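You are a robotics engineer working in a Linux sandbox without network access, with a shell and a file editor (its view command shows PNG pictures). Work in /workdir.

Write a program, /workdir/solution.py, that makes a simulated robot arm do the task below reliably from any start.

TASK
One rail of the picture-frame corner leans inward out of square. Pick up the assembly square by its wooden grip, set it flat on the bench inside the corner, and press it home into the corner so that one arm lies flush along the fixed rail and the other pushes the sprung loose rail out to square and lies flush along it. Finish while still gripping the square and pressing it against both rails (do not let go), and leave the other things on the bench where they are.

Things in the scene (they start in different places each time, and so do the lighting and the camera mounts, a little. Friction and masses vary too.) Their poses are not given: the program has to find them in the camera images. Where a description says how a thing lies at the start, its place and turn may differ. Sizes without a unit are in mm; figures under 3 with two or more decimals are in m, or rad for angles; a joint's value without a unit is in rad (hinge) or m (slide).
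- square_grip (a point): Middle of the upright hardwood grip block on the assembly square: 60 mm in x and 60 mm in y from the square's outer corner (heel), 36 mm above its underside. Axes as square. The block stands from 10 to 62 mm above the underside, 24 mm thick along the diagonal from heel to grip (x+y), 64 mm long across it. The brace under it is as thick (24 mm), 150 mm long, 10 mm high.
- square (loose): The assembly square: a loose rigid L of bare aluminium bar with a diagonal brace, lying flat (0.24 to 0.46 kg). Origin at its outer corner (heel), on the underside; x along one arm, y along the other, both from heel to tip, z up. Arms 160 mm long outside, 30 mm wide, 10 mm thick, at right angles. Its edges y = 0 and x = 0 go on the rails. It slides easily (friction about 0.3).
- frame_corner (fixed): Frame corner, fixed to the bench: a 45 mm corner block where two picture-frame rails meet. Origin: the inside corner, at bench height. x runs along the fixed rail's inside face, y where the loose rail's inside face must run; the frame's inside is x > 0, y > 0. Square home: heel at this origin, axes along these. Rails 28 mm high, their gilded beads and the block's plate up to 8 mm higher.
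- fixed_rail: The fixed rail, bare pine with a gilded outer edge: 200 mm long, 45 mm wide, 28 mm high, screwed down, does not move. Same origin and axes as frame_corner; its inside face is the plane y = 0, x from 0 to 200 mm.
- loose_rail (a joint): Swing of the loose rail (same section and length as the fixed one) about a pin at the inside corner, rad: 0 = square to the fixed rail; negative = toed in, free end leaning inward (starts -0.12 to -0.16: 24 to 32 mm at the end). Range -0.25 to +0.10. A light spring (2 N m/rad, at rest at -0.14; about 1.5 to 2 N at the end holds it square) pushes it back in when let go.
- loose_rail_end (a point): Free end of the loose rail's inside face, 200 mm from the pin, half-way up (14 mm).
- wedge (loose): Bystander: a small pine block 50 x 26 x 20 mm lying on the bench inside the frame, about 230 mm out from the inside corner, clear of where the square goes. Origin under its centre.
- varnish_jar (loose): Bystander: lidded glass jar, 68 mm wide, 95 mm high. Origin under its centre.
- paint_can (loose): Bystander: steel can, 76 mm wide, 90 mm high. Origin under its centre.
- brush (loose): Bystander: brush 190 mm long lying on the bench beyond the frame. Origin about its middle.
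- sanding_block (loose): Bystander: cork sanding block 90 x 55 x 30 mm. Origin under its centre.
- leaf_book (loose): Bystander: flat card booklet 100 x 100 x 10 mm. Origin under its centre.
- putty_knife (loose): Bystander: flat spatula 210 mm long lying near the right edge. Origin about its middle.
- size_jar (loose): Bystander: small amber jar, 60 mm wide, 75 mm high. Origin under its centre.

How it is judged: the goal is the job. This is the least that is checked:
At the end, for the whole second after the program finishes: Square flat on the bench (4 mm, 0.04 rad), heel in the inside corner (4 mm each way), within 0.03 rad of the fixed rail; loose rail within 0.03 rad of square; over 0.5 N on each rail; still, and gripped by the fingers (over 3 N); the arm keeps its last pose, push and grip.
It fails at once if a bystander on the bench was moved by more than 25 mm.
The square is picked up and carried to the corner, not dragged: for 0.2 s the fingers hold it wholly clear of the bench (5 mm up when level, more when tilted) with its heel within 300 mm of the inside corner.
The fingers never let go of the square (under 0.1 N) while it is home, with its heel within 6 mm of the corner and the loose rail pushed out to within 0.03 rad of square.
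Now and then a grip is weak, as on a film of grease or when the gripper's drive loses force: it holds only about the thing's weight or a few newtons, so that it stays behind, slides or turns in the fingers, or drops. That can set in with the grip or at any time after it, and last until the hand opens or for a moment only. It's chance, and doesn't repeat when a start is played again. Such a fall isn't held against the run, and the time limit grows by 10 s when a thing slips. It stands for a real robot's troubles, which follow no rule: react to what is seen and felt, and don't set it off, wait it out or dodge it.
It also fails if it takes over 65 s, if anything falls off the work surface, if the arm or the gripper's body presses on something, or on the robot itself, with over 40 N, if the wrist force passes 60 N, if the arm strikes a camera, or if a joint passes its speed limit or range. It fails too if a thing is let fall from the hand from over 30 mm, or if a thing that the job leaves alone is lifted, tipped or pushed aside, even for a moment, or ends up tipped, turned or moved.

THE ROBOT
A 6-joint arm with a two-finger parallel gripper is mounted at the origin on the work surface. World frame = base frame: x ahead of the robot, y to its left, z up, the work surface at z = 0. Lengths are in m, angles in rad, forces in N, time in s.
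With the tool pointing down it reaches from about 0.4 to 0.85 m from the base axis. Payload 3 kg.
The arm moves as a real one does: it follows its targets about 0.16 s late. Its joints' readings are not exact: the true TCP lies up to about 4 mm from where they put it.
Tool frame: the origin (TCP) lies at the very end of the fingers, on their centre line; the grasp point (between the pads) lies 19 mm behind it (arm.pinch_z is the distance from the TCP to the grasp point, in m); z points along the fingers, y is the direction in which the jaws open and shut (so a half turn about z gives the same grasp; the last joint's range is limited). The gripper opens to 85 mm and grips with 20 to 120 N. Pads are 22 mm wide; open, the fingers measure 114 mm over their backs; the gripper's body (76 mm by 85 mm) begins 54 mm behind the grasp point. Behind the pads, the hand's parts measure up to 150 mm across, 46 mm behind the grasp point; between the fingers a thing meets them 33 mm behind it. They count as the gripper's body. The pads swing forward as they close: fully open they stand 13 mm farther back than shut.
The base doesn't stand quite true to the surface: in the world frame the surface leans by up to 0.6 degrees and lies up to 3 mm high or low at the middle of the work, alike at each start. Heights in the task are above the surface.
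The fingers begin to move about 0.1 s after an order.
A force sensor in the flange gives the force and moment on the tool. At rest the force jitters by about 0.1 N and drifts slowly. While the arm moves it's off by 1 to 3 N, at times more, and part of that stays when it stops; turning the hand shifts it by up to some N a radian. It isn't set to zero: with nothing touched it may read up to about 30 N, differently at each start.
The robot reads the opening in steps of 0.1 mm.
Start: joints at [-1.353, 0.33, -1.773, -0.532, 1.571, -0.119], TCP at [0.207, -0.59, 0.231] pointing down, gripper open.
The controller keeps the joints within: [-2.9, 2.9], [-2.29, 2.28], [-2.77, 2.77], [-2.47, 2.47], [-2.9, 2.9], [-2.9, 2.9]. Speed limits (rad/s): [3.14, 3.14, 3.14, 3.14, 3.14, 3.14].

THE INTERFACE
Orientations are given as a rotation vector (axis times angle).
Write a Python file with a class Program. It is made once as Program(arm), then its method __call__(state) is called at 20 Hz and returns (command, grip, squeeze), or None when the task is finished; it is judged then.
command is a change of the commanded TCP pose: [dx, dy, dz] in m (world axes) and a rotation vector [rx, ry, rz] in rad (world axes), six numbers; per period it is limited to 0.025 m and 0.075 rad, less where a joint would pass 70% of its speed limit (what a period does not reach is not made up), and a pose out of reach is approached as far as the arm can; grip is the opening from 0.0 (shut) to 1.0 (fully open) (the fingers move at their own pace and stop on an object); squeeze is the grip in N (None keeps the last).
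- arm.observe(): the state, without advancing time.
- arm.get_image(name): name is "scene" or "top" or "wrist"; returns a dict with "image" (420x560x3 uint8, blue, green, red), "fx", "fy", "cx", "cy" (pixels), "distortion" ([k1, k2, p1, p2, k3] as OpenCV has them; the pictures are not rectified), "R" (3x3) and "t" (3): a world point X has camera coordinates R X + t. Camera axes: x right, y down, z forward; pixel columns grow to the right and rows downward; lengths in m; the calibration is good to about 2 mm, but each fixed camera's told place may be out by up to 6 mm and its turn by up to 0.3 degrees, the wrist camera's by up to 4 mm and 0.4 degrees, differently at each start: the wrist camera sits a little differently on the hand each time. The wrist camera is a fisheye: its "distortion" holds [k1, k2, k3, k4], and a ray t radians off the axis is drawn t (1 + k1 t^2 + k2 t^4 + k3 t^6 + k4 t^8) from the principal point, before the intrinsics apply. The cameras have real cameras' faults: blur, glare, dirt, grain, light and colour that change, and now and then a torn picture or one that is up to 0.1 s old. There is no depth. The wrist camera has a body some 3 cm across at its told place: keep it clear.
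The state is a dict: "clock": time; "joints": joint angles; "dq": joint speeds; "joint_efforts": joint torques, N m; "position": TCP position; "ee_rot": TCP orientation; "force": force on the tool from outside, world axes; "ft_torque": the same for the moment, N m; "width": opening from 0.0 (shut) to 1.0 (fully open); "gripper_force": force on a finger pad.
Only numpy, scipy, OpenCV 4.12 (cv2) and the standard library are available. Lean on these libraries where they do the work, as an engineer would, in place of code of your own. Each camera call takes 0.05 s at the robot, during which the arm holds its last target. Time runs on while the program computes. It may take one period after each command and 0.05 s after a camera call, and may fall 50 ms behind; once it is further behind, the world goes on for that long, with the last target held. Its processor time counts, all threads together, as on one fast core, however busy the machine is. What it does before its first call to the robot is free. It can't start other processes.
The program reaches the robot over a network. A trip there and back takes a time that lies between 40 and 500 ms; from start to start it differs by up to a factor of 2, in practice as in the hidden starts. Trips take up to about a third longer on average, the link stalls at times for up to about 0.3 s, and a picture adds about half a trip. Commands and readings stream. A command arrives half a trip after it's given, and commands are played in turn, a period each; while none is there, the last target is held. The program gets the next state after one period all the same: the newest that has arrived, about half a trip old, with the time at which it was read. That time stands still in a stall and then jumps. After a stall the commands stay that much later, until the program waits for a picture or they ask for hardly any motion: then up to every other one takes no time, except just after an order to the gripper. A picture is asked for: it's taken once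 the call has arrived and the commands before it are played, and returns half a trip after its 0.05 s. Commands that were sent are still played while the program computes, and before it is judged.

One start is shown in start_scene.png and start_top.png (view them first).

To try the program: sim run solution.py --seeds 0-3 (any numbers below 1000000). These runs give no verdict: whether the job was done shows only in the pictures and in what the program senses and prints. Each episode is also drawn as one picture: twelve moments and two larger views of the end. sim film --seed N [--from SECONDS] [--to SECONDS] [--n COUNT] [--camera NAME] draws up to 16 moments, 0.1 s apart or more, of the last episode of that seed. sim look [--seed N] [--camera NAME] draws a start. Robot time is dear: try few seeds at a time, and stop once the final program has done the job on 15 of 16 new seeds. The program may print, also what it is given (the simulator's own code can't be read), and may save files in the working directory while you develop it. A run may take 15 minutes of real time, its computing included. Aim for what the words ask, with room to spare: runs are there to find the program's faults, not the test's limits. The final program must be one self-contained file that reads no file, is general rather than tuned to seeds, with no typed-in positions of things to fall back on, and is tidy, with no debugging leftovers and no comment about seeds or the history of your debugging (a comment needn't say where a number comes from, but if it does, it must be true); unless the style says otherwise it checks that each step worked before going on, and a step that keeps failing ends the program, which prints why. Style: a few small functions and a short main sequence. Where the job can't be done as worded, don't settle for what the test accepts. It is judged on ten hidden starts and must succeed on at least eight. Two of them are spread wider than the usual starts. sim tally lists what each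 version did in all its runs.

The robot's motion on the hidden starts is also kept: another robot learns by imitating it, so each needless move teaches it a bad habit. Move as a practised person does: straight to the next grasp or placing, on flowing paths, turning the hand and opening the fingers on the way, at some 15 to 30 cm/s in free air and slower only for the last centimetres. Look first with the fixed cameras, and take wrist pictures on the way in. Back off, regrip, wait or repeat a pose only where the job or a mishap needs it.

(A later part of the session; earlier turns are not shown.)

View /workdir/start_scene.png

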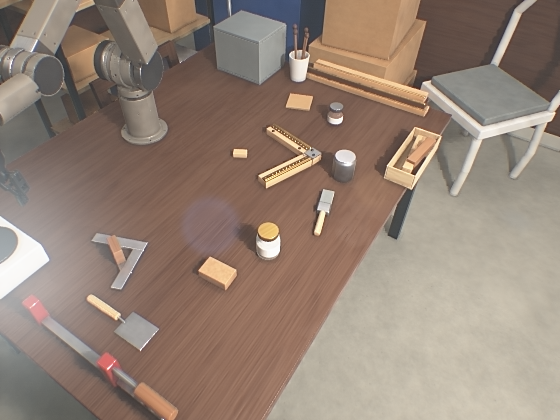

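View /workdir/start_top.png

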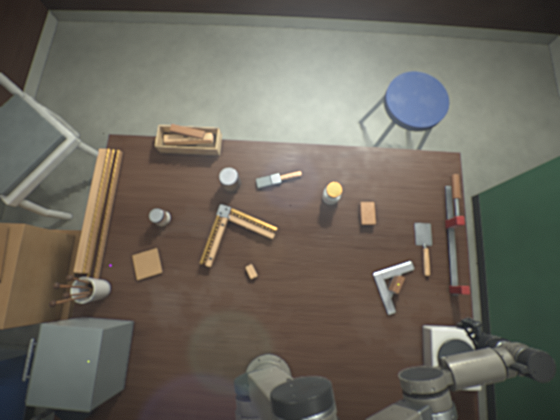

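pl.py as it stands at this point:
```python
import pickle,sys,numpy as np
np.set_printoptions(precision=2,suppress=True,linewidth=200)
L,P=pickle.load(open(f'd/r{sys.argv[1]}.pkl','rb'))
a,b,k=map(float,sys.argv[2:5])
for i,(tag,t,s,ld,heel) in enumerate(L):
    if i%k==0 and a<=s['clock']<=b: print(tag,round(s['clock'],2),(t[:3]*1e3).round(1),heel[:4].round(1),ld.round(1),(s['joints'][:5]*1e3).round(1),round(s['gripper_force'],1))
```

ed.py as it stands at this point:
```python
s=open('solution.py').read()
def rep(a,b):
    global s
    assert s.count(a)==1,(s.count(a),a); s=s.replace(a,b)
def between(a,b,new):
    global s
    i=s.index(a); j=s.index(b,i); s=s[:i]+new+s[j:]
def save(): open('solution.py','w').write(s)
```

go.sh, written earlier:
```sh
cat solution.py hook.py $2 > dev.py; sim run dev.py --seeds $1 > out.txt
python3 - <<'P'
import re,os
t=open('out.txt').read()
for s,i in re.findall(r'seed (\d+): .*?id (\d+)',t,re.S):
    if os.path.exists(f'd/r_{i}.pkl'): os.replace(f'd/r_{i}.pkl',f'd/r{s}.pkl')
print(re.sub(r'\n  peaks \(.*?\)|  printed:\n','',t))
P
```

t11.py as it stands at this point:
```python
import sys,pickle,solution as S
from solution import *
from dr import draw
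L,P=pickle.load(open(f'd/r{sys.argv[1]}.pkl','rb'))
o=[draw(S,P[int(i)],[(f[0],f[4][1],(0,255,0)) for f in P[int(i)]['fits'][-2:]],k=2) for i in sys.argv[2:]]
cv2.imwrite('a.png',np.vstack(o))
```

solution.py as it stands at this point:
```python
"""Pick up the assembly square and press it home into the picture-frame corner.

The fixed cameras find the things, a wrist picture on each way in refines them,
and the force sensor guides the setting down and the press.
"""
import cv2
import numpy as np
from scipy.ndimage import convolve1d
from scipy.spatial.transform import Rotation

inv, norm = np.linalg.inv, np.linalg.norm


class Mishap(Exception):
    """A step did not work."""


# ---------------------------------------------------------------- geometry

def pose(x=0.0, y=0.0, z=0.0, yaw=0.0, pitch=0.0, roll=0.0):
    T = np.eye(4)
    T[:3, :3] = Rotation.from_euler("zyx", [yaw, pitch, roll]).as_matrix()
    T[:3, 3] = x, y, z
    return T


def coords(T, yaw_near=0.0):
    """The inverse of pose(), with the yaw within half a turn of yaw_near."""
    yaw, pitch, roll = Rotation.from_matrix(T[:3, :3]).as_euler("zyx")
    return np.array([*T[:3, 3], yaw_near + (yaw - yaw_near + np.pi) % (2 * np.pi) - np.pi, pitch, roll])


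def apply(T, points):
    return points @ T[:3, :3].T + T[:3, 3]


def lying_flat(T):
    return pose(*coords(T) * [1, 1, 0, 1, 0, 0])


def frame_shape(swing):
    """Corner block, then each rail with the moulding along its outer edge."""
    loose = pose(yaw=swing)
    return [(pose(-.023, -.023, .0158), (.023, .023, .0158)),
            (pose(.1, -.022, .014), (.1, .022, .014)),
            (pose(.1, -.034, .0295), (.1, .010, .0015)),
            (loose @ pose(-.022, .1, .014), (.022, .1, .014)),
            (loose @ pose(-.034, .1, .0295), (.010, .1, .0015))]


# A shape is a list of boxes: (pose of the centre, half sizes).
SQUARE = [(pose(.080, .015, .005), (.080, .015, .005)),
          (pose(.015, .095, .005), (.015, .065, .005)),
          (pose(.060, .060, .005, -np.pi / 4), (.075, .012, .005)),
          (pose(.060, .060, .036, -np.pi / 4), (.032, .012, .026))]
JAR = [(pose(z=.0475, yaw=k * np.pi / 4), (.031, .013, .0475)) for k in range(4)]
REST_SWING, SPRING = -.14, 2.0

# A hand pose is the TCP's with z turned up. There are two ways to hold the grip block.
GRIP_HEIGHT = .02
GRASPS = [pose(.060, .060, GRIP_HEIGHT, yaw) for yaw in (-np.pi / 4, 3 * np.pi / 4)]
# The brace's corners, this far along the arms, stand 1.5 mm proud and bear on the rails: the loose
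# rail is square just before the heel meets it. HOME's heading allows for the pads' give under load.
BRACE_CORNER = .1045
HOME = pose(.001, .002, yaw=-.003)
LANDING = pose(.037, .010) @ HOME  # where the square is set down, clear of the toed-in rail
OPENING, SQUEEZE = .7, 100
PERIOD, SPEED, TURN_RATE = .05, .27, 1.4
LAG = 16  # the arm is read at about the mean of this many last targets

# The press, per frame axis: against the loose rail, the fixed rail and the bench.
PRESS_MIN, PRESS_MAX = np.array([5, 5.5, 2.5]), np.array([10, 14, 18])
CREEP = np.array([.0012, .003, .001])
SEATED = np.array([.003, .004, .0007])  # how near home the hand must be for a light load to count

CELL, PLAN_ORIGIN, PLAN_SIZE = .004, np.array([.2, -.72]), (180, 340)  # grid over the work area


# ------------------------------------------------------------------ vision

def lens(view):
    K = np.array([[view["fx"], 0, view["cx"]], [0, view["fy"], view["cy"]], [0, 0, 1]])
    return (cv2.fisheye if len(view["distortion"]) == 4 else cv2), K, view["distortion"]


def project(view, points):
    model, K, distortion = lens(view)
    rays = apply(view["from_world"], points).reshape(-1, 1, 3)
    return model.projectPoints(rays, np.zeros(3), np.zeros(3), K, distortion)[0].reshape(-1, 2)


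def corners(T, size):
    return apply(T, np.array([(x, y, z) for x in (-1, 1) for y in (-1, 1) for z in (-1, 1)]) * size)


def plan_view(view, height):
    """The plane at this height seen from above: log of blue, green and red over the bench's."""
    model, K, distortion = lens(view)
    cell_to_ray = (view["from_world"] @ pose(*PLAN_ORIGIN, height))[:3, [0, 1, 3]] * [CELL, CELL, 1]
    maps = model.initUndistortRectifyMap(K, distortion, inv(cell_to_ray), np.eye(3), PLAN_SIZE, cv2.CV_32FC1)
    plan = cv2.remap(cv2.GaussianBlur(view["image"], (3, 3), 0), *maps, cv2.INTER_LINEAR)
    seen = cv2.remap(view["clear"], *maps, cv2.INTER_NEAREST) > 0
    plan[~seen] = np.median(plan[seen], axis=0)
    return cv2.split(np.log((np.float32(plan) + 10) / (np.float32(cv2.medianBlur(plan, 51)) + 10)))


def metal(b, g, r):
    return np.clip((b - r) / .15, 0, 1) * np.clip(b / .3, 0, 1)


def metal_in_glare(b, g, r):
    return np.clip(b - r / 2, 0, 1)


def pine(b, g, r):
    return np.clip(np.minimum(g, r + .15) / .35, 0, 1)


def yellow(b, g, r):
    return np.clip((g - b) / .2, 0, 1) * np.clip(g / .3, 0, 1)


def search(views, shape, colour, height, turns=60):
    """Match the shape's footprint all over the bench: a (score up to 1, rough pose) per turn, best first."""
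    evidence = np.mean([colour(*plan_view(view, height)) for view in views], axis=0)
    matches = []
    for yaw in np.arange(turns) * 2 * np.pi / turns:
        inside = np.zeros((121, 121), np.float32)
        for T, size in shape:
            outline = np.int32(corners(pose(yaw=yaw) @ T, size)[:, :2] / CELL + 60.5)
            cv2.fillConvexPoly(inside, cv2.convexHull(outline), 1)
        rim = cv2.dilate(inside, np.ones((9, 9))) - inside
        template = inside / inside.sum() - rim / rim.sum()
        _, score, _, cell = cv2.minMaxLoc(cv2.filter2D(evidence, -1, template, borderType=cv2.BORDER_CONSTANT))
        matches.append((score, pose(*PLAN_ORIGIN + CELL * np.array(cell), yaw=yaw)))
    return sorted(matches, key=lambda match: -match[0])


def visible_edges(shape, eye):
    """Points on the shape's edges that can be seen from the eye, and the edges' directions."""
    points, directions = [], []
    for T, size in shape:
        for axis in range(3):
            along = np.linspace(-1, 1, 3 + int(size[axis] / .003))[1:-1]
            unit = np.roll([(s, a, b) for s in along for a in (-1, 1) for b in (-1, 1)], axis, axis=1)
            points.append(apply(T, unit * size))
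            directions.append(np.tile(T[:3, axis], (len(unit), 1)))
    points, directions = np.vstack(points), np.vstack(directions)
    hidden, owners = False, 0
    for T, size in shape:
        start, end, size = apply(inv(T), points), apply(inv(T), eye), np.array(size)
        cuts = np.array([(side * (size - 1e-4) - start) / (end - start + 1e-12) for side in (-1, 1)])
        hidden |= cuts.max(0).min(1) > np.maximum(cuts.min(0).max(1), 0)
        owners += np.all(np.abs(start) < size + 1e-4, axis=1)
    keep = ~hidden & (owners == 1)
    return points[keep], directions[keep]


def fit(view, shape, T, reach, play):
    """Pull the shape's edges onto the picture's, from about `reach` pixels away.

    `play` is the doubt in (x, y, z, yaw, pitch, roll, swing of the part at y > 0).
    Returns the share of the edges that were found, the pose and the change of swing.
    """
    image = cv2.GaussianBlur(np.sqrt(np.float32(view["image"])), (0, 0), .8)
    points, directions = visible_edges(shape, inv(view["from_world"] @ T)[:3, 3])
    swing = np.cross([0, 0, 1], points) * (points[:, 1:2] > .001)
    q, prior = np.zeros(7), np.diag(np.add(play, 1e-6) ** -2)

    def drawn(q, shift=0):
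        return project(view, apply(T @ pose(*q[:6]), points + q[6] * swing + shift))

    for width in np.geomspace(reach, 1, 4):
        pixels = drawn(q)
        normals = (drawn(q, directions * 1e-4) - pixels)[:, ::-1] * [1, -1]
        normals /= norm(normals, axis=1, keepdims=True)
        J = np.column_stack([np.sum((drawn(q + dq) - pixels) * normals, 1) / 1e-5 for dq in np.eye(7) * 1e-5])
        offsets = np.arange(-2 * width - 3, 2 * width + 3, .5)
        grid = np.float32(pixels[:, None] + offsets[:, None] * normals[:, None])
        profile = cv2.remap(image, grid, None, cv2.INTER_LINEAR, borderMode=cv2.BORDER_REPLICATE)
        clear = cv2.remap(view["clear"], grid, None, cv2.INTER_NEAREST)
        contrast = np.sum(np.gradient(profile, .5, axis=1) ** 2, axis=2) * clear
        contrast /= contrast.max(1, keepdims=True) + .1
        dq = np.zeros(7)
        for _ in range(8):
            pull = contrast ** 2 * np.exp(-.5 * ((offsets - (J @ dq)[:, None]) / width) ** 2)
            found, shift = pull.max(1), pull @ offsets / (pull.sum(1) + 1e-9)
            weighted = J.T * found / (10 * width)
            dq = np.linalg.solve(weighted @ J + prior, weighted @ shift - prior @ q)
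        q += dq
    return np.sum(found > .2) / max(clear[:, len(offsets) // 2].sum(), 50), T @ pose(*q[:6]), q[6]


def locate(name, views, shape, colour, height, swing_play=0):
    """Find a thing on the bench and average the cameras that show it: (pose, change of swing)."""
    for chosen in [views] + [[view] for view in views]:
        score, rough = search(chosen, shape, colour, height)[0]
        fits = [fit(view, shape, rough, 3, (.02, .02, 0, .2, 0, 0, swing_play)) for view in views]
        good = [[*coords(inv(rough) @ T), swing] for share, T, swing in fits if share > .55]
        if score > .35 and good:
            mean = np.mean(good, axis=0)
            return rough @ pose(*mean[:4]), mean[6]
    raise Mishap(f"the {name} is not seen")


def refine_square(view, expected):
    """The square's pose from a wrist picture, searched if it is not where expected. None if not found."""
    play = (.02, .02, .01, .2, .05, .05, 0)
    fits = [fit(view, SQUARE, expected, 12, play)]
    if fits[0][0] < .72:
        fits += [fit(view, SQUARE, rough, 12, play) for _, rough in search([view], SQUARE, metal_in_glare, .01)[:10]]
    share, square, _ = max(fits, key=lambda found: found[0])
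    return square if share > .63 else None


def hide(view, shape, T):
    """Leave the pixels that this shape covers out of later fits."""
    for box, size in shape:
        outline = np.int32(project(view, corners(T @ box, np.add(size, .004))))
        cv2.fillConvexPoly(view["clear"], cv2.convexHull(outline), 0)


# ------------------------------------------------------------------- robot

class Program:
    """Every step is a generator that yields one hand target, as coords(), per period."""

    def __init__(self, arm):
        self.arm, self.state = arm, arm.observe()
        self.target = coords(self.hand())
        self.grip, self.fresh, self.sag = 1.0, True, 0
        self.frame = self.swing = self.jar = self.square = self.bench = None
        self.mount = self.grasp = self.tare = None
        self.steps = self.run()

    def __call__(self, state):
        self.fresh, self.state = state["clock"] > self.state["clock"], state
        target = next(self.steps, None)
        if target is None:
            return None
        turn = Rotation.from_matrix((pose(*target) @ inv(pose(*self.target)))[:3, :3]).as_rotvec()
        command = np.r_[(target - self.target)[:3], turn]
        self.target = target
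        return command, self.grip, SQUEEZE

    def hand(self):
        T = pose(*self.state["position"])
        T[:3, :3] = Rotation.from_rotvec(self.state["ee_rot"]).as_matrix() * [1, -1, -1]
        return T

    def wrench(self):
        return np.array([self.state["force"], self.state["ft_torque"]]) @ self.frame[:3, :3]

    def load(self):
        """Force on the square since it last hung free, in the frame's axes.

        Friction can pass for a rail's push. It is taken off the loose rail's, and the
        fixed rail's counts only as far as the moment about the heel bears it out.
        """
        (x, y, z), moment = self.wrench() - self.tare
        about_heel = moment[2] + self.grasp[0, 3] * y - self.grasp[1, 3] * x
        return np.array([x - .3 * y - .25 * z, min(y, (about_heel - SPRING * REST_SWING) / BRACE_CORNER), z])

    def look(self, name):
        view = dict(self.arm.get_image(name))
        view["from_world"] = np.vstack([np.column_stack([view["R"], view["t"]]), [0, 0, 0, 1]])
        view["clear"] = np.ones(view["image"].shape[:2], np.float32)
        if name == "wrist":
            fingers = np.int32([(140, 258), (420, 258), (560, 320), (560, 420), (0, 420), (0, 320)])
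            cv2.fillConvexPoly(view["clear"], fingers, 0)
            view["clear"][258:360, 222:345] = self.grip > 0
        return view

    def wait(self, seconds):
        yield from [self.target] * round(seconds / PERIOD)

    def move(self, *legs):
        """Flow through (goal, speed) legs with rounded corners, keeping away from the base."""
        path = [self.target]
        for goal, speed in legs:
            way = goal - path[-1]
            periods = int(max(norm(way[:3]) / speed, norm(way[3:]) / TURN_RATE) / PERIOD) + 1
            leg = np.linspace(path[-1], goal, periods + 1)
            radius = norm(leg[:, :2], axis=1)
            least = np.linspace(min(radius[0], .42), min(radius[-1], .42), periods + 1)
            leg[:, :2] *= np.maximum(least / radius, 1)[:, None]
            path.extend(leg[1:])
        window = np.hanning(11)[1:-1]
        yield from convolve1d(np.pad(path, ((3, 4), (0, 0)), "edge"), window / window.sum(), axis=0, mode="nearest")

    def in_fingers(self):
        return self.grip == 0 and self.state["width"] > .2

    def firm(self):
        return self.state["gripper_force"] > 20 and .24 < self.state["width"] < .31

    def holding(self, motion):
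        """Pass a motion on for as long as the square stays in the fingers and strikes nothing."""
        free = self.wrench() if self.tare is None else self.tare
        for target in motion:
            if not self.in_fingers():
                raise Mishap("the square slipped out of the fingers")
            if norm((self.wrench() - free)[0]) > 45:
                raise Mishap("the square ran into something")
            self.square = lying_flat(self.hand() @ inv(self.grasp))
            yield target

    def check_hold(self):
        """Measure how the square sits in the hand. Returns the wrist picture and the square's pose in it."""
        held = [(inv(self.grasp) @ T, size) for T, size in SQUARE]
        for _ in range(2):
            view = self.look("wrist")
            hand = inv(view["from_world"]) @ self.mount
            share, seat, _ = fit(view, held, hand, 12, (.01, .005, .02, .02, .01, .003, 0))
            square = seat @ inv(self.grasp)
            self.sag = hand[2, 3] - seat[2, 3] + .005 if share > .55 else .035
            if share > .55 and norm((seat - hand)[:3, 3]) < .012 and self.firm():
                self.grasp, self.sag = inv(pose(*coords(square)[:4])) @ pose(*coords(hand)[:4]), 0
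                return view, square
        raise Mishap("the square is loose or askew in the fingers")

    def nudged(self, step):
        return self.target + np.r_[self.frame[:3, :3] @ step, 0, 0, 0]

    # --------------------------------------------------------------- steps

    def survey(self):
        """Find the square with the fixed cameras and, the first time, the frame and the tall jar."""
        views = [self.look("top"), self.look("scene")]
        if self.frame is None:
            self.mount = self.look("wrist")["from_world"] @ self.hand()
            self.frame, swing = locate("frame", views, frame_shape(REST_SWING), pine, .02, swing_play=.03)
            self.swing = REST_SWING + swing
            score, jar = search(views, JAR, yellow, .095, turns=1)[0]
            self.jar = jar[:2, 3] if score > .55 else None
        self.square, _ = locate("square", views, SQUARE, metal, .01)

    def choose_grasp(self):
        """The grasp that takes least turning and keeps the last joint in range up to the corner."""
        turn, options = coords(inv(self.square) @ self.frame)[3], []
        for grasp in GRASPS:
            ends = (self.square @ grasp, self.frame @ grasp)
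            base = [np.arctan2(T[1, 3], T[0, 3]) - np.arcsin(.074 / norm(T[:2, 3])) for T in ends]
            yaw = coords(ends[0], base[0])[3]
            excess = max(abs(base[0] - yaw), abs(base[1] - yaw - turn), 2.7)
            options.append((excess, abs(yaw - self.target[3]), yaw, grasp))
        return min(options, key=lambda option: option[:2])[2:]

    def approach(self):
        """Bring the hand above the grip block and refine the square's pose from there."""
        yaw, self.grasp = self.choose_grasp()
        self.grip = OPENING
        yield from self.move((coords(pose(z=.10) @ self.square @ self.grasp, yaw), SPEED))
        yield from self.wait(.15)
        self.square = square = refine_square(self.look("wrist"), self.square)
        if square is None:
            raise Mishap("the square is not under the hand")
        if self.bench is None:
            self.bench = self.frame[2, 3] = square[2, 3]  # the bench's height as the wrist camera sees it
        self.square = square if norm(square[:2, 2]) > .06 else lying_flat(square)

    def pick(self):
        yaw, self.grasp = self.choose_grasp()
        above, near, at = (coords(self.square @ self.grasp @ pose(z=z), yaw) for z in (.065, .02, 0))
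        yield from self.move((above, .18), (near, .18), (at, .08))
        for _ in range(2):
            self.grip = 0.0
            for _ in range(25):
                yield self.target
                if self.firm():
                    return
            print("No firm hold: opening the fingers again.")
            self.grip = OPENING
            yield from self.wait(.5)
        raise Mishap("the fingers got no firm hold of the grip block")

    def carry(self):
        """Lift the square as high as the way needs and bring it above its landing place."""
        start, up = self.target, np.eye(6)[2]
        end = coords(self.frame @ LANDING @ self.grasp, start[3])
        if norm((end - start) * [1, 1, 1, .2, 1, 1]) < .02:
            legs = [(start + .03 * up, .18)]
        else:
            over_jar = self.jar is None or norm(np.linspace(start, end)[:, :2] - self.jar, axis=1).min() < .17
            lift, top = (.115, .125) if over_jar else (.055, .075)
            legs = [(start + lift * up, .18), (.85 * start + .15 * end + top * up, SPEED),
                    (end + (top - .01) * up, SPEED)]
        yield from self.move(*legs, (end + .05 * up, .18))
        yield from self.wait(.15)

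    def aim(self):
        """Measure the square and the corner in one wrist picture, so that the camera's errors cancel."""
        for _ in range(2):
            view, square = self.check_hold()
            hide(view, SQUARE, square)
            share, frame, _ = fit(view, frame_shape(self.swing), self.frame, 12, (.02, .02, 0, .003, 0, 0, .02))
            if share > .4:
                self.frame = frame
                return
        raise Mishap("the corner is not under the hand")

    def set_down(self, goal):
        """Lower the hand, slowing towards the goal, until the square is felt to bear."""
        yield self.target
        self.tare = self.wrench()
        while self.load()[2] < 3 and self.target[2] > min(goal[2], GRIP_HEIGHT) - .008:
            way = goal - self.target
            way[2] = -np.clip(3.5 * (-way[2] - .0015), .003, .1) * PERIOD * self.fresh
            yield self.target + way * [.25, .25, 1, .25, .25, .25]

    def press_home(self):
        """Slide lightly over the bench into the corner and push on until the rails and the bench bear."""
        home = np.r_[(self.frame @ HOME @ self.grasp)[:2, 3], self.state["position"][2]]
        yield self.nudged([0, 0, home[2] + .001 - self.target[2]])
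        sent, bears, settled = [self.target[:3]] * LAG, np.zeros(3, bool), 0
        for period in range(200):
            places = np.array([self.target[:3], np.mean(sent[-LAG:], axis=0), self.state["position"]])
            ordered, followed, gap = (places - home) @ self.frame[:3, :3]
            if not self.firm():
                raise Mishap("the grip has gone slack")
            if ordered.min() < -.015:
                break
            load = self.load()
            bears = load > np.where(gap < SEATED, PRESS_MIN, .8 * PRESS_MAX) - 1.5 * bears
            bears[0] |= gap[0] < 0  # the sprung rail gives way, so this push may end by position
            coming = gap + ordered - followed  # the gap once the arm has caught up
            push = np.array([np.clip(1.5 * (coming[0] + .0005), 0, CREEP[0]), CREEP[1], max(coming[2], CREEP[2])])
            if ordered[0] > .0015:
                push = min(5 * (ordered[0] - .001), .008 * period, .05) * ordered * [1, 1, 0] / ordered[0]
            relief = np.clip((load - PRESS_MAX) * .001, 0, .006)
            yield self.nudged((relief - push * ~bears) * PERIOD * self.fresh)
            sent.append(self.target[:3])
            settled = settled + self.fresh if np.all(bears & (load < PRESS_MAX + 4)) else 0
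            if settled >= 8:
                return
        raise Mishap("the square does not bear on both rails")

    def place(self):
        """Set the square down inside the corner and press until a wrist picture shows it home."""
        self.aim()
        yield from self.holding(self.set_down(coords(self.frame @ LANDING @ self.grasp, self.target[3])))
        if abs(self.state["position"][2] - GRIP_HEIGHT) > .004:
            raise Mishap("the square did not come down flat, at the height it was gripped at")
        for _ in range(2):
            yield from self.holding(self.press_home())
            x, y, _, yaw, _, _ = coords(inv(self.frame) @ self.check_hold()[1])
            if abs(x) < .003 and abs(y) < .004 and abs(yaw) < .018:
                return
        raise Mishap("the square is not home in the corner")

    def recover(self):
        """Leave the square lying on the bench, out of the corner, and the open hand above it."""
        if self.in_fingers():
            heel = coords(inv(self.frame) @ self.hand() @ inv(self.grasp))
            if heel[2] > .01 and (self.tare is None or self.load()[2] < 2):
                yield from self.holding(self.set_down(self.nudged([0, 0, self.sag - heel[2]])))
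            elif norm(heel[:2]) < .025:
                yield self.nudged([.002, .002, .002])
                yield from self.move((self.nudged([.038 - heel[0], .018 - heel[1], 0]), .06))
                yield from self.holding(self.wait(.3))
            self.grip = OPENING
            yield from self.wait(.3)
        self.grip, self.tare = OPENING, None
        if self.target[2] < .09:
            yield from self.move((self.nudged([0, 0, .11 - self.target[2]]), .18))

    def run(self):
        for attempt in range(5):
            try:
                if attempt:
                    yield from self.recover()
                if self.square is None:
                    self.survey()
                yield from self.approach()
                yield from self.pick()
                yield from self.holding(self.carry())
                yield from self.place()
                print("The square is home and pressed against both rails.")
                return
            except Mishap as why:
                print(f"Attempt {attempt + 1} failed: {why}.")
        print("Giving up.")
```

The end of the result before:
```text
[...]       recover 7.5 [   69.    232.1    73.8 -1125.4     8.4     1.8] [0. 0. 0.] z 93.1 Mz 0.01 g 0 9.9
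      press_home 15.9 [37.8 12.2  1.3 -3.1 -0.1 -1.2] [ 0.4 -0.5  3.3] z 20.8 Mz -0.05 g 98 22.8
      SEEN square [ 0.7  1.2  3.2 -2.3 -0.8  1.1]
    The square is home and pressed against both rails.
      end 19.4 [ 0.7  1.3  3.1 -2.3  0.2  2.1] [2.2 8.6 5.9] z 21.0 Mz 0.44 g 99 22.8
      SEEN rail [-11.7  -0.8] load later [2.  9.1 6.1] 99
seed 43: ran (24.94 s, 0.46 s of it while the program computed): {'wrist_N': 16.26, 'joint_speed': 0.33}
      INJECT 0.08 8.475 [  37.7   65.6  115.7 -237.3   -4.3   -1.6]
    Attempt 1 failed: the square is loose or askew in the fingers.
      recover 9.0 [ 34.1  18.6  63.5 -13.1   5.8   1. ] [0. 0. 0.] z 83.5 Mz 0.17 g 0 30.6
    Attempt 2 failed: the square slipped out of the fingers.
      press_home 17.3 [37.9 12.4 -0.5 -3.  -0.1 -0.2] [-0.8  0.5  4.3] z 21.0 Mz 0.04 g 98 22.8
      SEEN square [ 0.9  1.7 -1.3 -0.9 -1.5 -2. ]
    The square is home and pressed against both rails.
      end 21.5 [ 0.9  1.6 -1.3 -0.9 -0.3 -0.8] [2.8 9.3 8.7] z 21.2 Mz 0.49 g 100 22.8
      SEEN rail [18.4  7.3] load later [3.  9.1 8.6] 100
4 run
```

```bash
cd /workdir; sed -n '/seed 40: /,/seed 42: /p' out.txt | cut -c1-110; python3 pl.py 41 14.3 16 2; python3 t11.py 41 4 5
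```

View /workdir/a.png

```text
seed 40: ran (24.92 s, 0.45 s of it while the program computed)
  peaks (forces smoothed over 0.04 s; joint_speed as a share of its limit): {'wrist_N': 19.29, 'joint_speed': 
  printed:
    id 24684 swing -0.1445377960993449
      fit sq 0.92 [-2.5 -2.1 -3.9  5.2 -2.3  5.5] -0.0
      INJECT 1.1 4.65 [   30.3   820.5     4.9 -2115.      2.3     0.1]
      fit held 0.98 [ -0.1   1.7 -27.7   3.7  -1.7   0.2] -0.0
      fit held 0.97 [ -0.2   1.7 -27.8   4.   -1.6   0.2] -0.0
    Attempt 1 failed: the square is loose or askew in the fingers.
      recover 8.2 [ 38.1  19.8  51.5 -16.8  -8.2   3. ] [0. 0. 0.] z 68.3 Mz -0.01 g 101 21.5
      fit sq 0.93 [ 1.1  1.5 -3.1  3.5  0.9  4. ] 0.0
      fit held 0.9 [-0.8  1.6 -4.9  2.8 -1.3 -0.2] -0.0
      fit fr 0.78 [-8.9  6.5  0.   0.9  0.   0. ] 0.2
      press_home 19.0 [37.6 12.3 -0.2 -3.   0.3 -0.4] [-0.7  0.9  3.2] z 21.1 Mz 0.03 g 98 22.8
      fit held 0.76 [-0.4  0.2  0.2  1.4 -3.7  0.2] -0.0
      SEEN square [-0.1  1.8  0.1 -1.9 -3.6 -3. ]
    The square is home and pressed against both rails.
      end 22.2 [-0.   1.8  0.1 -1.9 -0.9 -0.4] [ 4.4  9.8 11. ] z 21.3 Mz 0.58 g 100 22.8
      SEEN rail [ 8.5 -5.4] load later [ 4.4  9.7 11.2] 100
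seed 41: stopped at 15.93 s: the force at the wrist passed 60 N (15.93 s, 0.74 s of it while the program compu
  peaks (forces smoothed over 0.04 s; joint_speed as a share of its limit): {'wrist_N': 60.58, 'joint_speed': 
  printed:
    id 118952 swing -0.13924774821769237
      fit sq 0.9 [-0.7 -7.9  2.8  7.8  4.5  5.2] 0.0
      INJECT 0.55 7.6667 [  131.1   393.8    73.5 -1400.4     7.6     2.3]
    Attempt 1 failed: the square slipped out of the fingers.
      recover 8.5 [  41.7   99.1   70.6 -320.5    8.3   -1.1] [0. 0. 0.] z 92.8 Mz -0.03 g 0 7.4
      fit sq 0.34 [ 16.2 -11.6  -4.3 243.1  12.9  11.5] 0.0
      fit sq 0.71 [ -3.1  -2.4  -5.9  22.5 -14.7  41.7] -0.0
      fit sq 0.71 [ -4.    6.8  -6.1 -81.5 -18.1  39.2] -0.0
      fit sq 0.63 [  -9.5   21.7   -5.7 -186.4  -26.8   37.9] -0.0
      fit sq 0.25 [ -1.1  -0.1  -2.3 -28.4   3.2  -8.9] -0.0
      fit sq 0.72 [  2.5  -8.7  -5.9 126.7  -9.6  43.3] -0.0
      fit sq 0.64 [ -10.8   33.9   -5.6 -290.6  -31.1   33.8] -0.0
      fit sq 0.24 [ 5.3 -0.7 -2.6 49.1  4.4  7.3] -0.0
      fit sq 0.37 [  -1.1    7.5   -1.8 -131.    69.   -51.8] -0.0
      fit sq 0.37 [ -12.8   16.7   -2.3 -231.5   71.6  -49.4] -0.0
      fit sq 0.3 [ -10.6   29.7    0.2 -249.    -4.2   -4.4] -0.0
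      fit held 0.67 [  7.7  -0.1  15.1 -10.4  -0.5   0.1] -0.0
      fit held 0.64 [  7.8  -0.   15.2 -10.   -1.    0. ] -0.0
    Attempt 2 failed: the square is loose or askew in the fingers.
      recover 14.4 [ 36.6  22.4  58.  -37.6   0.1  -1.6] [0. 0. 0.] z 80.8 Mz -0.01 g 98 22.8
seed 42: ran (22.25 s, 0.46 s of it while the program computed)
Traceback (most recent call last):
  File "/workdir/pl.py", line 3, in <module>
    L,P=pickle.load(open(f'd/r{sys.argv[1]}.pkl','rb'))
                    ~~~~^^^^^^^^^^^^^^^^^^^^^^^^^^^^^^
FileNotFoundError: [Errno 2] No such file or directory: 'd/r41.pkl'
Traceback (most recent call last):
  File "/workdir/t11.py", line 4, in <module>
    L,P=pickle.load(open(f'd/r{sys.argv[1]}.pkl','rb'))
                    ~~~~^^^^^^^^^^^^^^^^^^^^^^^^^^^^^^
FileNotFoundError: [Errno 2] No such file or directory: 'd/r41.pkl'
```

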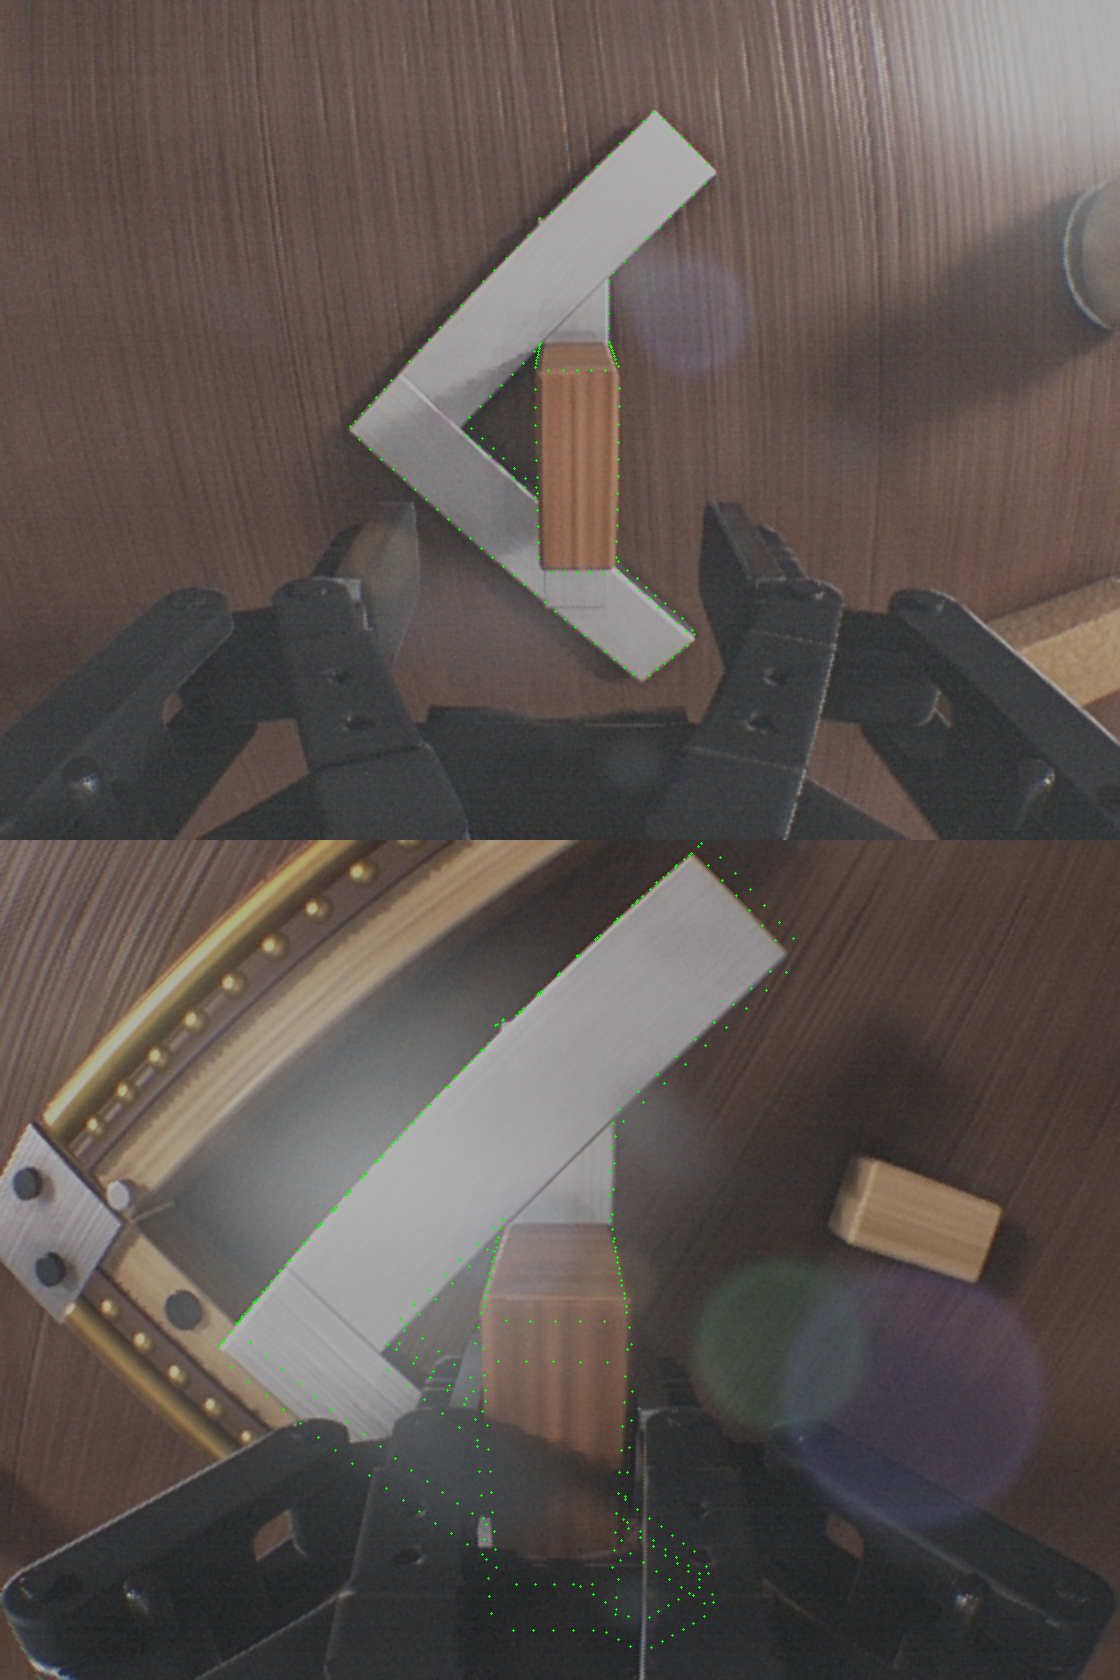

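```bash
cd /workdir; cat > e9.py <<'E'
from ed import *
rep('self.sag = hand[2, 3] - seat[2, 3] + .005','self.sag = abs(hand[2, 3] - seat[2, 3]) + .005')
rep('''        while self.load()[2] < 3 and self.target[2] > min(goal[2], GRIP_HEIGHT) - .008:''','''        goal[2] = max(goal[2], GRIP_HEIGHT + .001)
        while self.load()[2] < 3 and self.target[2] > GRIP_HEIGHT - .008:''')
save()
E
python3 e9.py; bash go.sh 41 inj.py| grep -v "drawn\|id "; sed -i "s/for f in P\[int(i)\]\['fits'\]\[-2:\]/for f in [max(P[int(i)]['fits'],key=lambda f:f[4][0])]/" t11.py; python3 t11.py 41 4 5
```

View /workdir/a.png

```text
seed 41: ran (34.74 s, 0.76 s of it while the program computed): {'wrist_N': 15.62, 'joint_speed': 0.26}
      fit sq 0.92 [-0.7 -7.9  2.8  7.7  4.6  5.4] 0.0
      INJECT 0.55 7.5667 [  131.1   393.8    73.6 -1400.5     7.7     2.4]
    Attempt 1 failed: the square slipped out of the fingers.
      recover 8.4 [  43.8  113.4   70.9 -373.3    8.5   -0.9] [0. 0. 0.] z 93.0 Mz -0.01 g 0 13.6
      fit sq 0.29 [ 15.9  -6.4  -2.6 280.3   5.2  -3.5] 0.0
      fit sq 0.69 [ -2.1  -2.6  -5.4  18.  -14.8  41.3] -0.0
      fit sq 0.69 [ -4.8  10.   -5.1 -85.7 -17.7  40.8] -0.0
      fit sq 0.66 [  -8.4   21.3   -4.9 -190.5  -25.    37.7] -0.0
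      fit sq 0.72 [  3.5  -8.6  -5.6 121.  -12.9  37.2] -0.0
      fit sq 0.6 [  -9.8   33.4   -4.8 -294.6  -30.    35.7] -0.0
      fit sq 0.26 [ 6.   0.4 -0.9 15.3  5.8  3. ] -0.0
      fit sq 0.25 [11.8 -1.2 -2.  89.1  5.3  0.6] 0.0
      fit sq 0.4 [  -0.3    8.2    4.1 -134.6   67.   -63.4] 0.0
      fit sq 0.4 [ -11.4   16.5    2.7 -238.1   60.2  -51.1] 0.0
      fit sq 0.45 [  2.4   1.8  -2.3  16.5 -35.5 -10.8] 0.0
      fit held 0.58 [ 5.6 -1.1 12.5 -6.4 -0.6  0. ] -0.0
      fit held 0.62 [ 5.7 -1.2 12.1 -7.8 -0.9  0. ] -0.0
    Attempt 2 failed: the square is loose or askew in the fingers.
      recover 14.2 [ 36.9  21.3  56.8 -33.2  -1.2  -1.3] [0. 0. 0.] z 79.7 Mz -0.04 g 98 22.8
      fit sq 0.87 [ 3.5 -2.7  3.6  7.8  2.2 -0.8] -0.0
      fit held 0.9 [ 0.9 -0.8  0.1  1.1 -0.6  0.1] -0.0
      fit fr 0.85 [-4.5  7.1  0.  -0.6 -0.  -0. ] 0.0
      press_home 27.9 [37.8 12.3 -2.  -3.1  0.  -0.8] [-1.   0.7  4. ] z 21.0 Mz -0.01 g 98 22.8
      fit held 0.89 [-0.4  0.1 -0.1  4.2 -0.1  0.1] -0.0
      SEEN square [ 0.8  1.4 -1.8  0.9 -0.6 -0.2]
    The square is home and pressed against both rails.
      end 31.3 [ 0.8  1.4 -1.9  0.9 -0.4 -0.1] [ 1.5 11.8  5.5] z 21.3 Mz 0.57 g 100 22.8
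      SEEN rail [-4.1 -1.9] load later [ 1.9 11.6  5.4] 100
1 run
```

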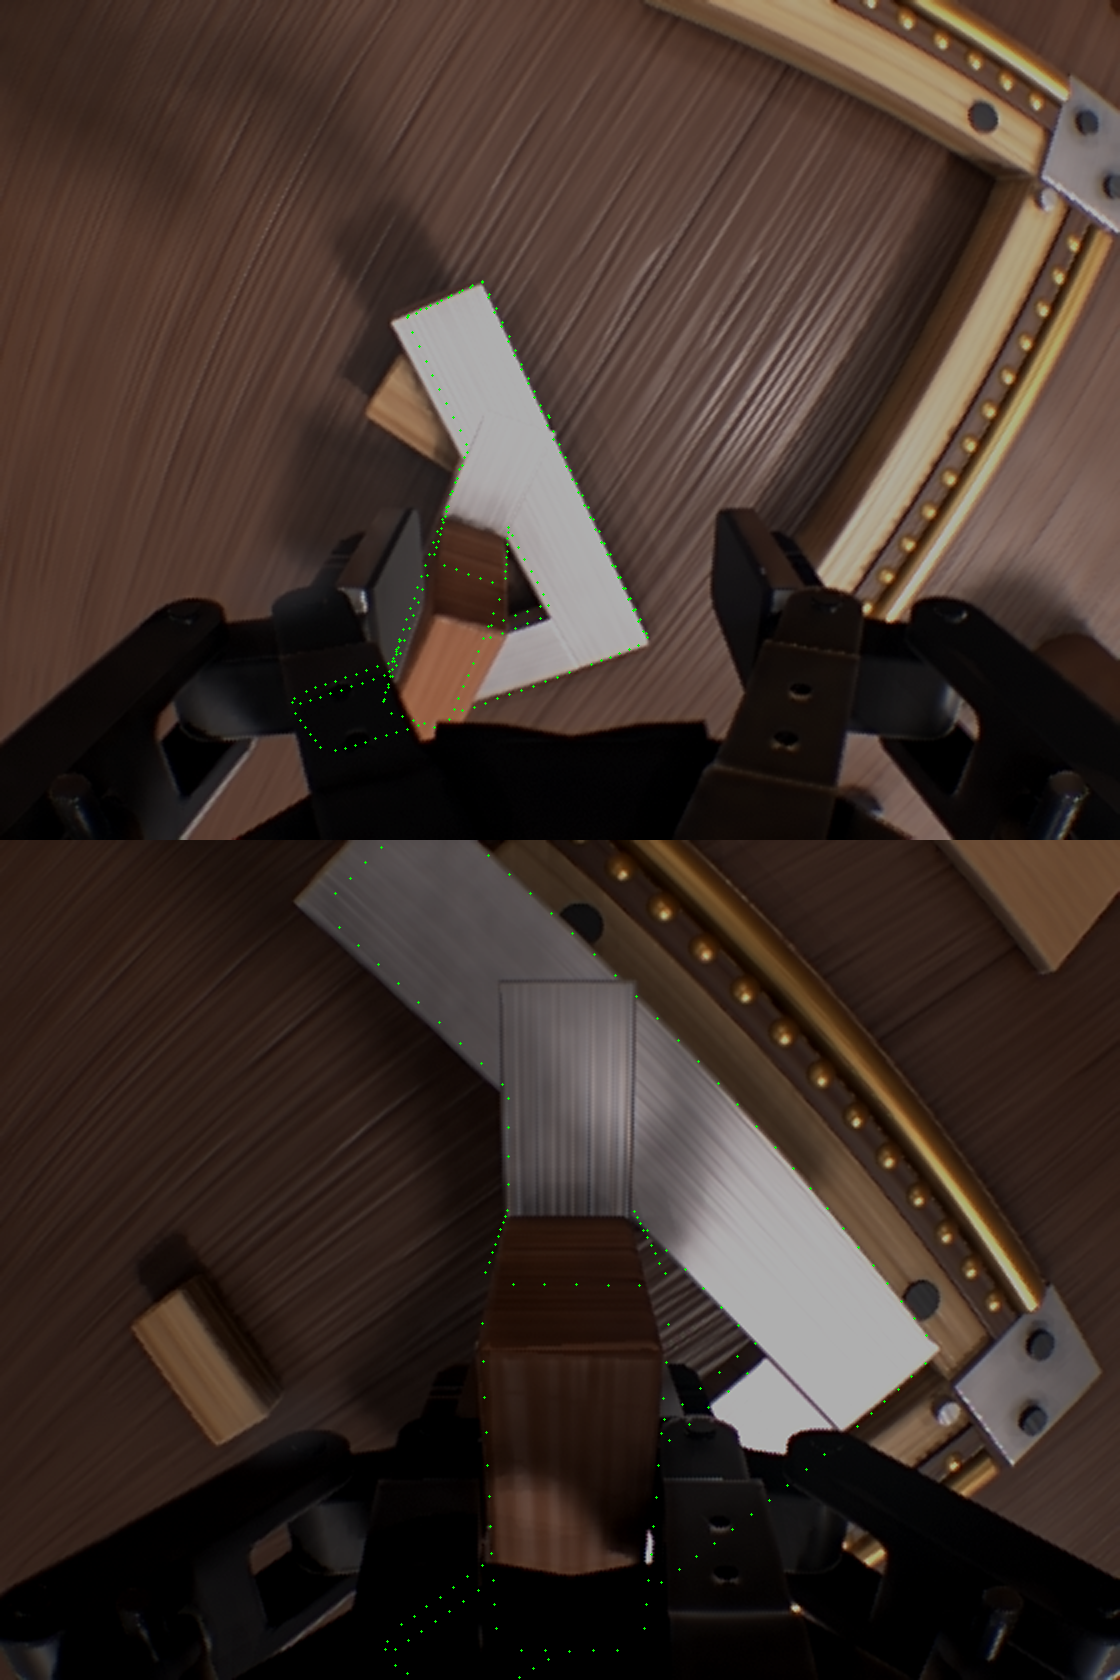

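```bash
cd /workdir; cat > t13.py <<'E'
import pickle
from solution import *
np.set_printoptions(precision=0,suppress=True,linewidth=220);cv2.setNumThreads(1)
play=(.02,.02,.01,.2,.05,.05,0)
for i,k in [(41,4),(10,4),(42,4),(13,4),(14,4),(15,4)]+[(i,3) for i in (0,1,2,3,5,6,21,26,28,29,30,31)]:
    v=pickle.load(open(f'd/r{i}.pkl','rb'))[1][k];s,T,_=max((f[4] for f in v['fits']),key=lambda r:r[0])
    G=pose(.06,.06)
    r=max((fit(v,SQUARE,lying_flat(T)@G@pose(z=.012,pitch=.18*np.cos(a),roll=.18*np.sin(a))@inv(G),12,play) for a in np.arange(8)*np.pi/4),key=lambda r:r[0])
    print(i,k,round(s,2),round(r[0],2),round(norm(T[:2,2]),2),round(norm(r[1][:2,2]),2),((r[1]-T)@GRASPS[0])[:3,3]*1e3)
E
OPENBLAS_NUM_THREADS=1 python3 t13.py
```

```text
41 4 0.72 0.92 0.04 0.2 [-1.  3. 17.]
10 4 0.79 0.9 0.11 0.17 [ 1. -1.  3.]
42 4 0.88 0.87 0.01 0.03 [ 0. -0.  1.]
13 4 0.9 0.84 0.02 0.16 [-1.  2.  4.]
14 4 0.96 0.82 0.0 0.14 [-0.  3.  8.]
15 4 0.84 0.73 0.01 0.18 [-0.  3. 11.]
0 3 0.8 0.8 0.01 0.03 [ 0. -0.  1.]
1 3 0.85 0.84 0.01 0.04 [-0.  0.  2.]
2 3 0.85 0.85 0.0 0.06 [1. 1. 2.]
3 3 0.9 0.89 0.0 0.02 [-0. -0.  0.]
5 3 0.9 0.89 0.0 0.07 [1. 1. 3.]
6 3 0.87 0.84 0.0 0.02 [ 0. -0.  0.]
21 3 0.9 0.87 0.0 0.02 [-0. -0.  0.]
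26 3 0.81 0.85 0.01 0.03 [ 0. -0. -0.]
28 3 0.87 0.87 0.01 0.02 [ 0.  0. -1.]
29 3 0.91 0.91 0.01 0.07 [1. 1. 3.]
30 3 0.8 0.8 0.01 0.08 [ 0. -0.  6.]
31 3 0.92 0.87 0.01 0.01 [-0.  0.  0.]
```

```bash
cd /workdir; cat > e10.py <<'E'
from ed import *
between('    fits = [fit(view, SQUARE, expected','    return square if share','''
    def best(guesses):
        return max((fit(view, SQUARE, guess, 12, play)[:2] for guess in guesses), key=lambda found: found[0])

    share, square = best([expected])
    if share < .72:
        share, square = best([expected] + [rough for _, rough in search([view], SQUARE, metal_in_glare, .01)[:10]])
    if share < .8:  # a fallen square may lean on something
        leans = [pose(z=.012, pitch=.18 * np.cos(a), roll=.18 * np.sin(a)) for a in np.arange(8) * np.pi / 4]
        leaning = best(lying_flat(square) @ pose(.06, .06) @ leans @ pose(-.06, -.06))
        if leaning[0] > share + .08:
            share, square = leaning
''')
rep('def lying_flat','''def base_turn(T):
    """The first joint's angle with the hand at T. The last joint's is this less the hand's yaw."""
    return np.arctan2(T[1, 3], T[0, 3]) - np.arcsin(WRIST_OFFSET / norm(T[:2, 3]))


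def hand_target(T):
    """The coords() of a hand pose, with the yaw that the last joint can reach."""
    return coords(T, base_turn(T))


def lying_flat''')
rep('LAG = 16 ','WRIST_OFFSET = .074  # of the hand from the arm\'s plane\nLAG = 16 ')
between('    def choose_grasp','        yield from self.wait(.15)\n        self.square','''    def choose_grasp(self, limit):
        """Of the grasps that keep the last joint within the limit, take the one with least turning."""
        def cost(grasp):
            ends = (self.square @ grasp, self.frame @ grasp)
            pick, place = (hand_target(T)[3] for T in ends)
            excess = max(abs(base_turn(ends[0]) - pick), abs(base_turn(ends[1]) - place), limit)
            return excess, abs(pick - self.target[3]) + .9 * abs(place - pick)

        self.grasp = min(GRASPS, key=cost)

    def approach(self):
        """Bring the hand above the grip block and refine the square's pose from there."""
        self.choose_grasp(2.7)
        self.grip = OPENING
        yield from self.move((hand_target(pose(z=.10) @ self.square @ self.grasp), SPEED))
''')
rep('''        yaw, self.grasp = self.choose_grasp()
        above, near, at = (coords(self.square @ self.grasp @ pose(z=z), yaw)''','''        """Go down around the grip block and close on it."""
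        self.choose_grasp(2.85)
        above, near, at = (hand_target(self.square @ self.grasp @ pose(z=z))''')
rep('coords(self.frame @ LANDING @ self.grasp, start[3])','hand_target(self.frame @ LANDING @ self.grasp)')
rep('coords(self.frame @ LANDING @ self.grasp, self.target[3])','hand_target(self.frame @ LANDING @ self.grasp)')
rep('''abs(yaw) < .018:
''','''abs(yaw) < .018:
                print(f"Heel at ({x * 1e3:.1f}, {y * 1e3:.1f}) mm, turned {yaw:.3f} rad,",
                      f"load {(self.wrench() - self.tare)[0].round(1)} N, grip {self.state['gripper_force']:.0f} N.")
''')
rep('''        self.grip, self.fresh, self.sag = 1.0, True, 0
        self.frame = self.swing = self.jar = self.square = self.bench = None
        self.mount = self.grasp = self.tare = None
''','''        self.grip = 1.0
        self.fresh = True  # False while the link stalls
        self.frame = self.swing = self.jar = self.square = self.bench = None
        self.mount = None  # the hand's pose in the wrist camera
        self.grasp = None  # the hand's pose on the square
        self.sag = 0  # how far a slipped square may hang below that
        self.tare = None  # the wrench with the square hanging free
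''')
save()
E
python3 e10.py; awk 'length>120' solution.py; bash go.sh 41 inj.py| grep -v "drawn\|id \|fit"; sim run solution.py --seeds 100-107 | sed 's/peaks (.*)://' | grep -v printed
```

```text
seed 41: ran (32.06 s, 0.82 s of it while the program computed): {'wrist_N': 15.0, 'joint_speed': 0.26}
      INJECT 0.55 7.5667 [  131.1   393.8    73.6 -1400.5     7.7     2.4]
    Attempt 1 failed: the square slipped out of the fingers.
      recover 8.4 [  43.8  113.4   70.9 -373.3    8.5   -0.9] [0. 0. 0.] z 93.0 Mz -0.01 g 0 13.6
      recover 17.4 [37.8 12.4 -0.7 -3.   0.2 -0.1] [-0.2 -0.3  3.6] z 24.9 Mz 0.0 g 99 22.8
      press_home 25.2 [38.  11.7 -0.5 -2.6 -0.2 -1.4] [-0.3 -1.4  3.6] z 21.0 Mz 0.02 g 98 22.8
      SEEN square [ 0.7  1.2 -1.5  0.7 -0.   3. ]
    Heel at (0.7, 1.2) mm, turned 0.001 rad, load [ 8.6 11.2  8.5] N, grip 100 N.
    The square is home and pressed against both rails.
      end 28.6 [ 0.7  1.3 -1.7  0.7  0.6  3.5] [3.1 8.8 8.5] z 21.4 Mz 0.5 g 100 22.8
      SEEN rail [-3.5 -1.1] load later [2.9 9.1 8.2] 100
1 run

seed 100: ran (15.45 s, 0.45 s of it while the program computed)
   {'wrist_N': 19.75, 'joint_speed': 0.39}
    Heel at (0.9, 0.2) mm, turned 0.000 rad, load [ 5.2 16.9 11.5] N, grip 100 N.
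    The square is home and pressed against both rails.
seed 101: ran (16.0 s, 0.47 s of it while the program computed)
   {'wrist_N': 17.65, 'joint_speed': 0.36}
    Heel at (1.5, 0.8) mm, turned -0.001 rad, load [-0.9 16.2  9.3] N, grip 100 N.
    The square is home and pressed against both rails.
seed 102: ran (20.57 s, 0.45 s of it while the program computed)
   {'wrist_N': 37.1, 'joint_speed': 0.3}
    Heel at (0.9, 2.5) mm, turned -0.005 rad, load [ 7.1 10.4  7.9] N, grip 99 N.
    The square is home and pressed against both rails.
seed 103: ran (16.04 s, 0.45 s of it while the program computed)
   {'wrist_N': 17.37, 'joint_speed': 0.39}
    Heel at (0.6, -1.0) mm, turned -0.005 rad, load [10.  13.3  7. ] N, grip 99 N.
    The square is home and pressed against both rails.
seed 104: ran (15.58 s, 0.47 s of it while the program computed)
   {'wrist_N': 14.09, 'joint_speed': 0.17}
    Heel at (0.8, 2.4) mm, turned -0.002 rad, load [ 6.7 11.6  3.6] N, grip 99 N.
    The square is home and pressed against both rails.
seed 105: ran (17.04 s, 0.46 s of it while the program computed)
   {'wrist_N': 15.34, 'joint_speed': 0.42}
    Heel at (1.6, 2.5) mm, turned 0.000 rad, load [ 8.  12.9  4.8] N, grip 99 N.
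    The square is home and pressed against both rails.
seed 106: ran (17.19 s, 0.46 s of it while the program computed)
   {'wrist_N': 13.66, 'joint_speed': 0.33}
    Heel at (0.3, -2.6) mm, turned 0.001 rad, load [ 5.9 10.9  7.9] N, grip 102 N.
    The square is home and pressed against both rails.
seed 107: ran (15.1 s, 0.47 s of it while the program computed)
   {'wrist_N': 12.28, 'joint_speed': 0.22}
    Heel at (1.9, 1.7) mm, turned 0.004 rad, load [ 7.8 10.   4.5] N, grip 99 N.
    The square is home and pressed against both rails.
seed 100 drawn, picture: /workdir/pics/film_80_100.png
seed 101 drawn, picture: /workdir/pics/film_80_101.png
seed 102 drawn, picture: /workdir/pics/film_80_102.png
seed 103 drawn, picture: /workdir/pics/film_80_103.png
seed 104 drawn, picture: /workdir/pics/film_80_104.png
seed 105 drawn, picture: /workdir/pics/film_80_105.png
seed 106 drawn, picture: /workdir/pics/film_80_106.png
seed 107 drawn, picture: /workdir/pics/film_80_107.png
8 run
```

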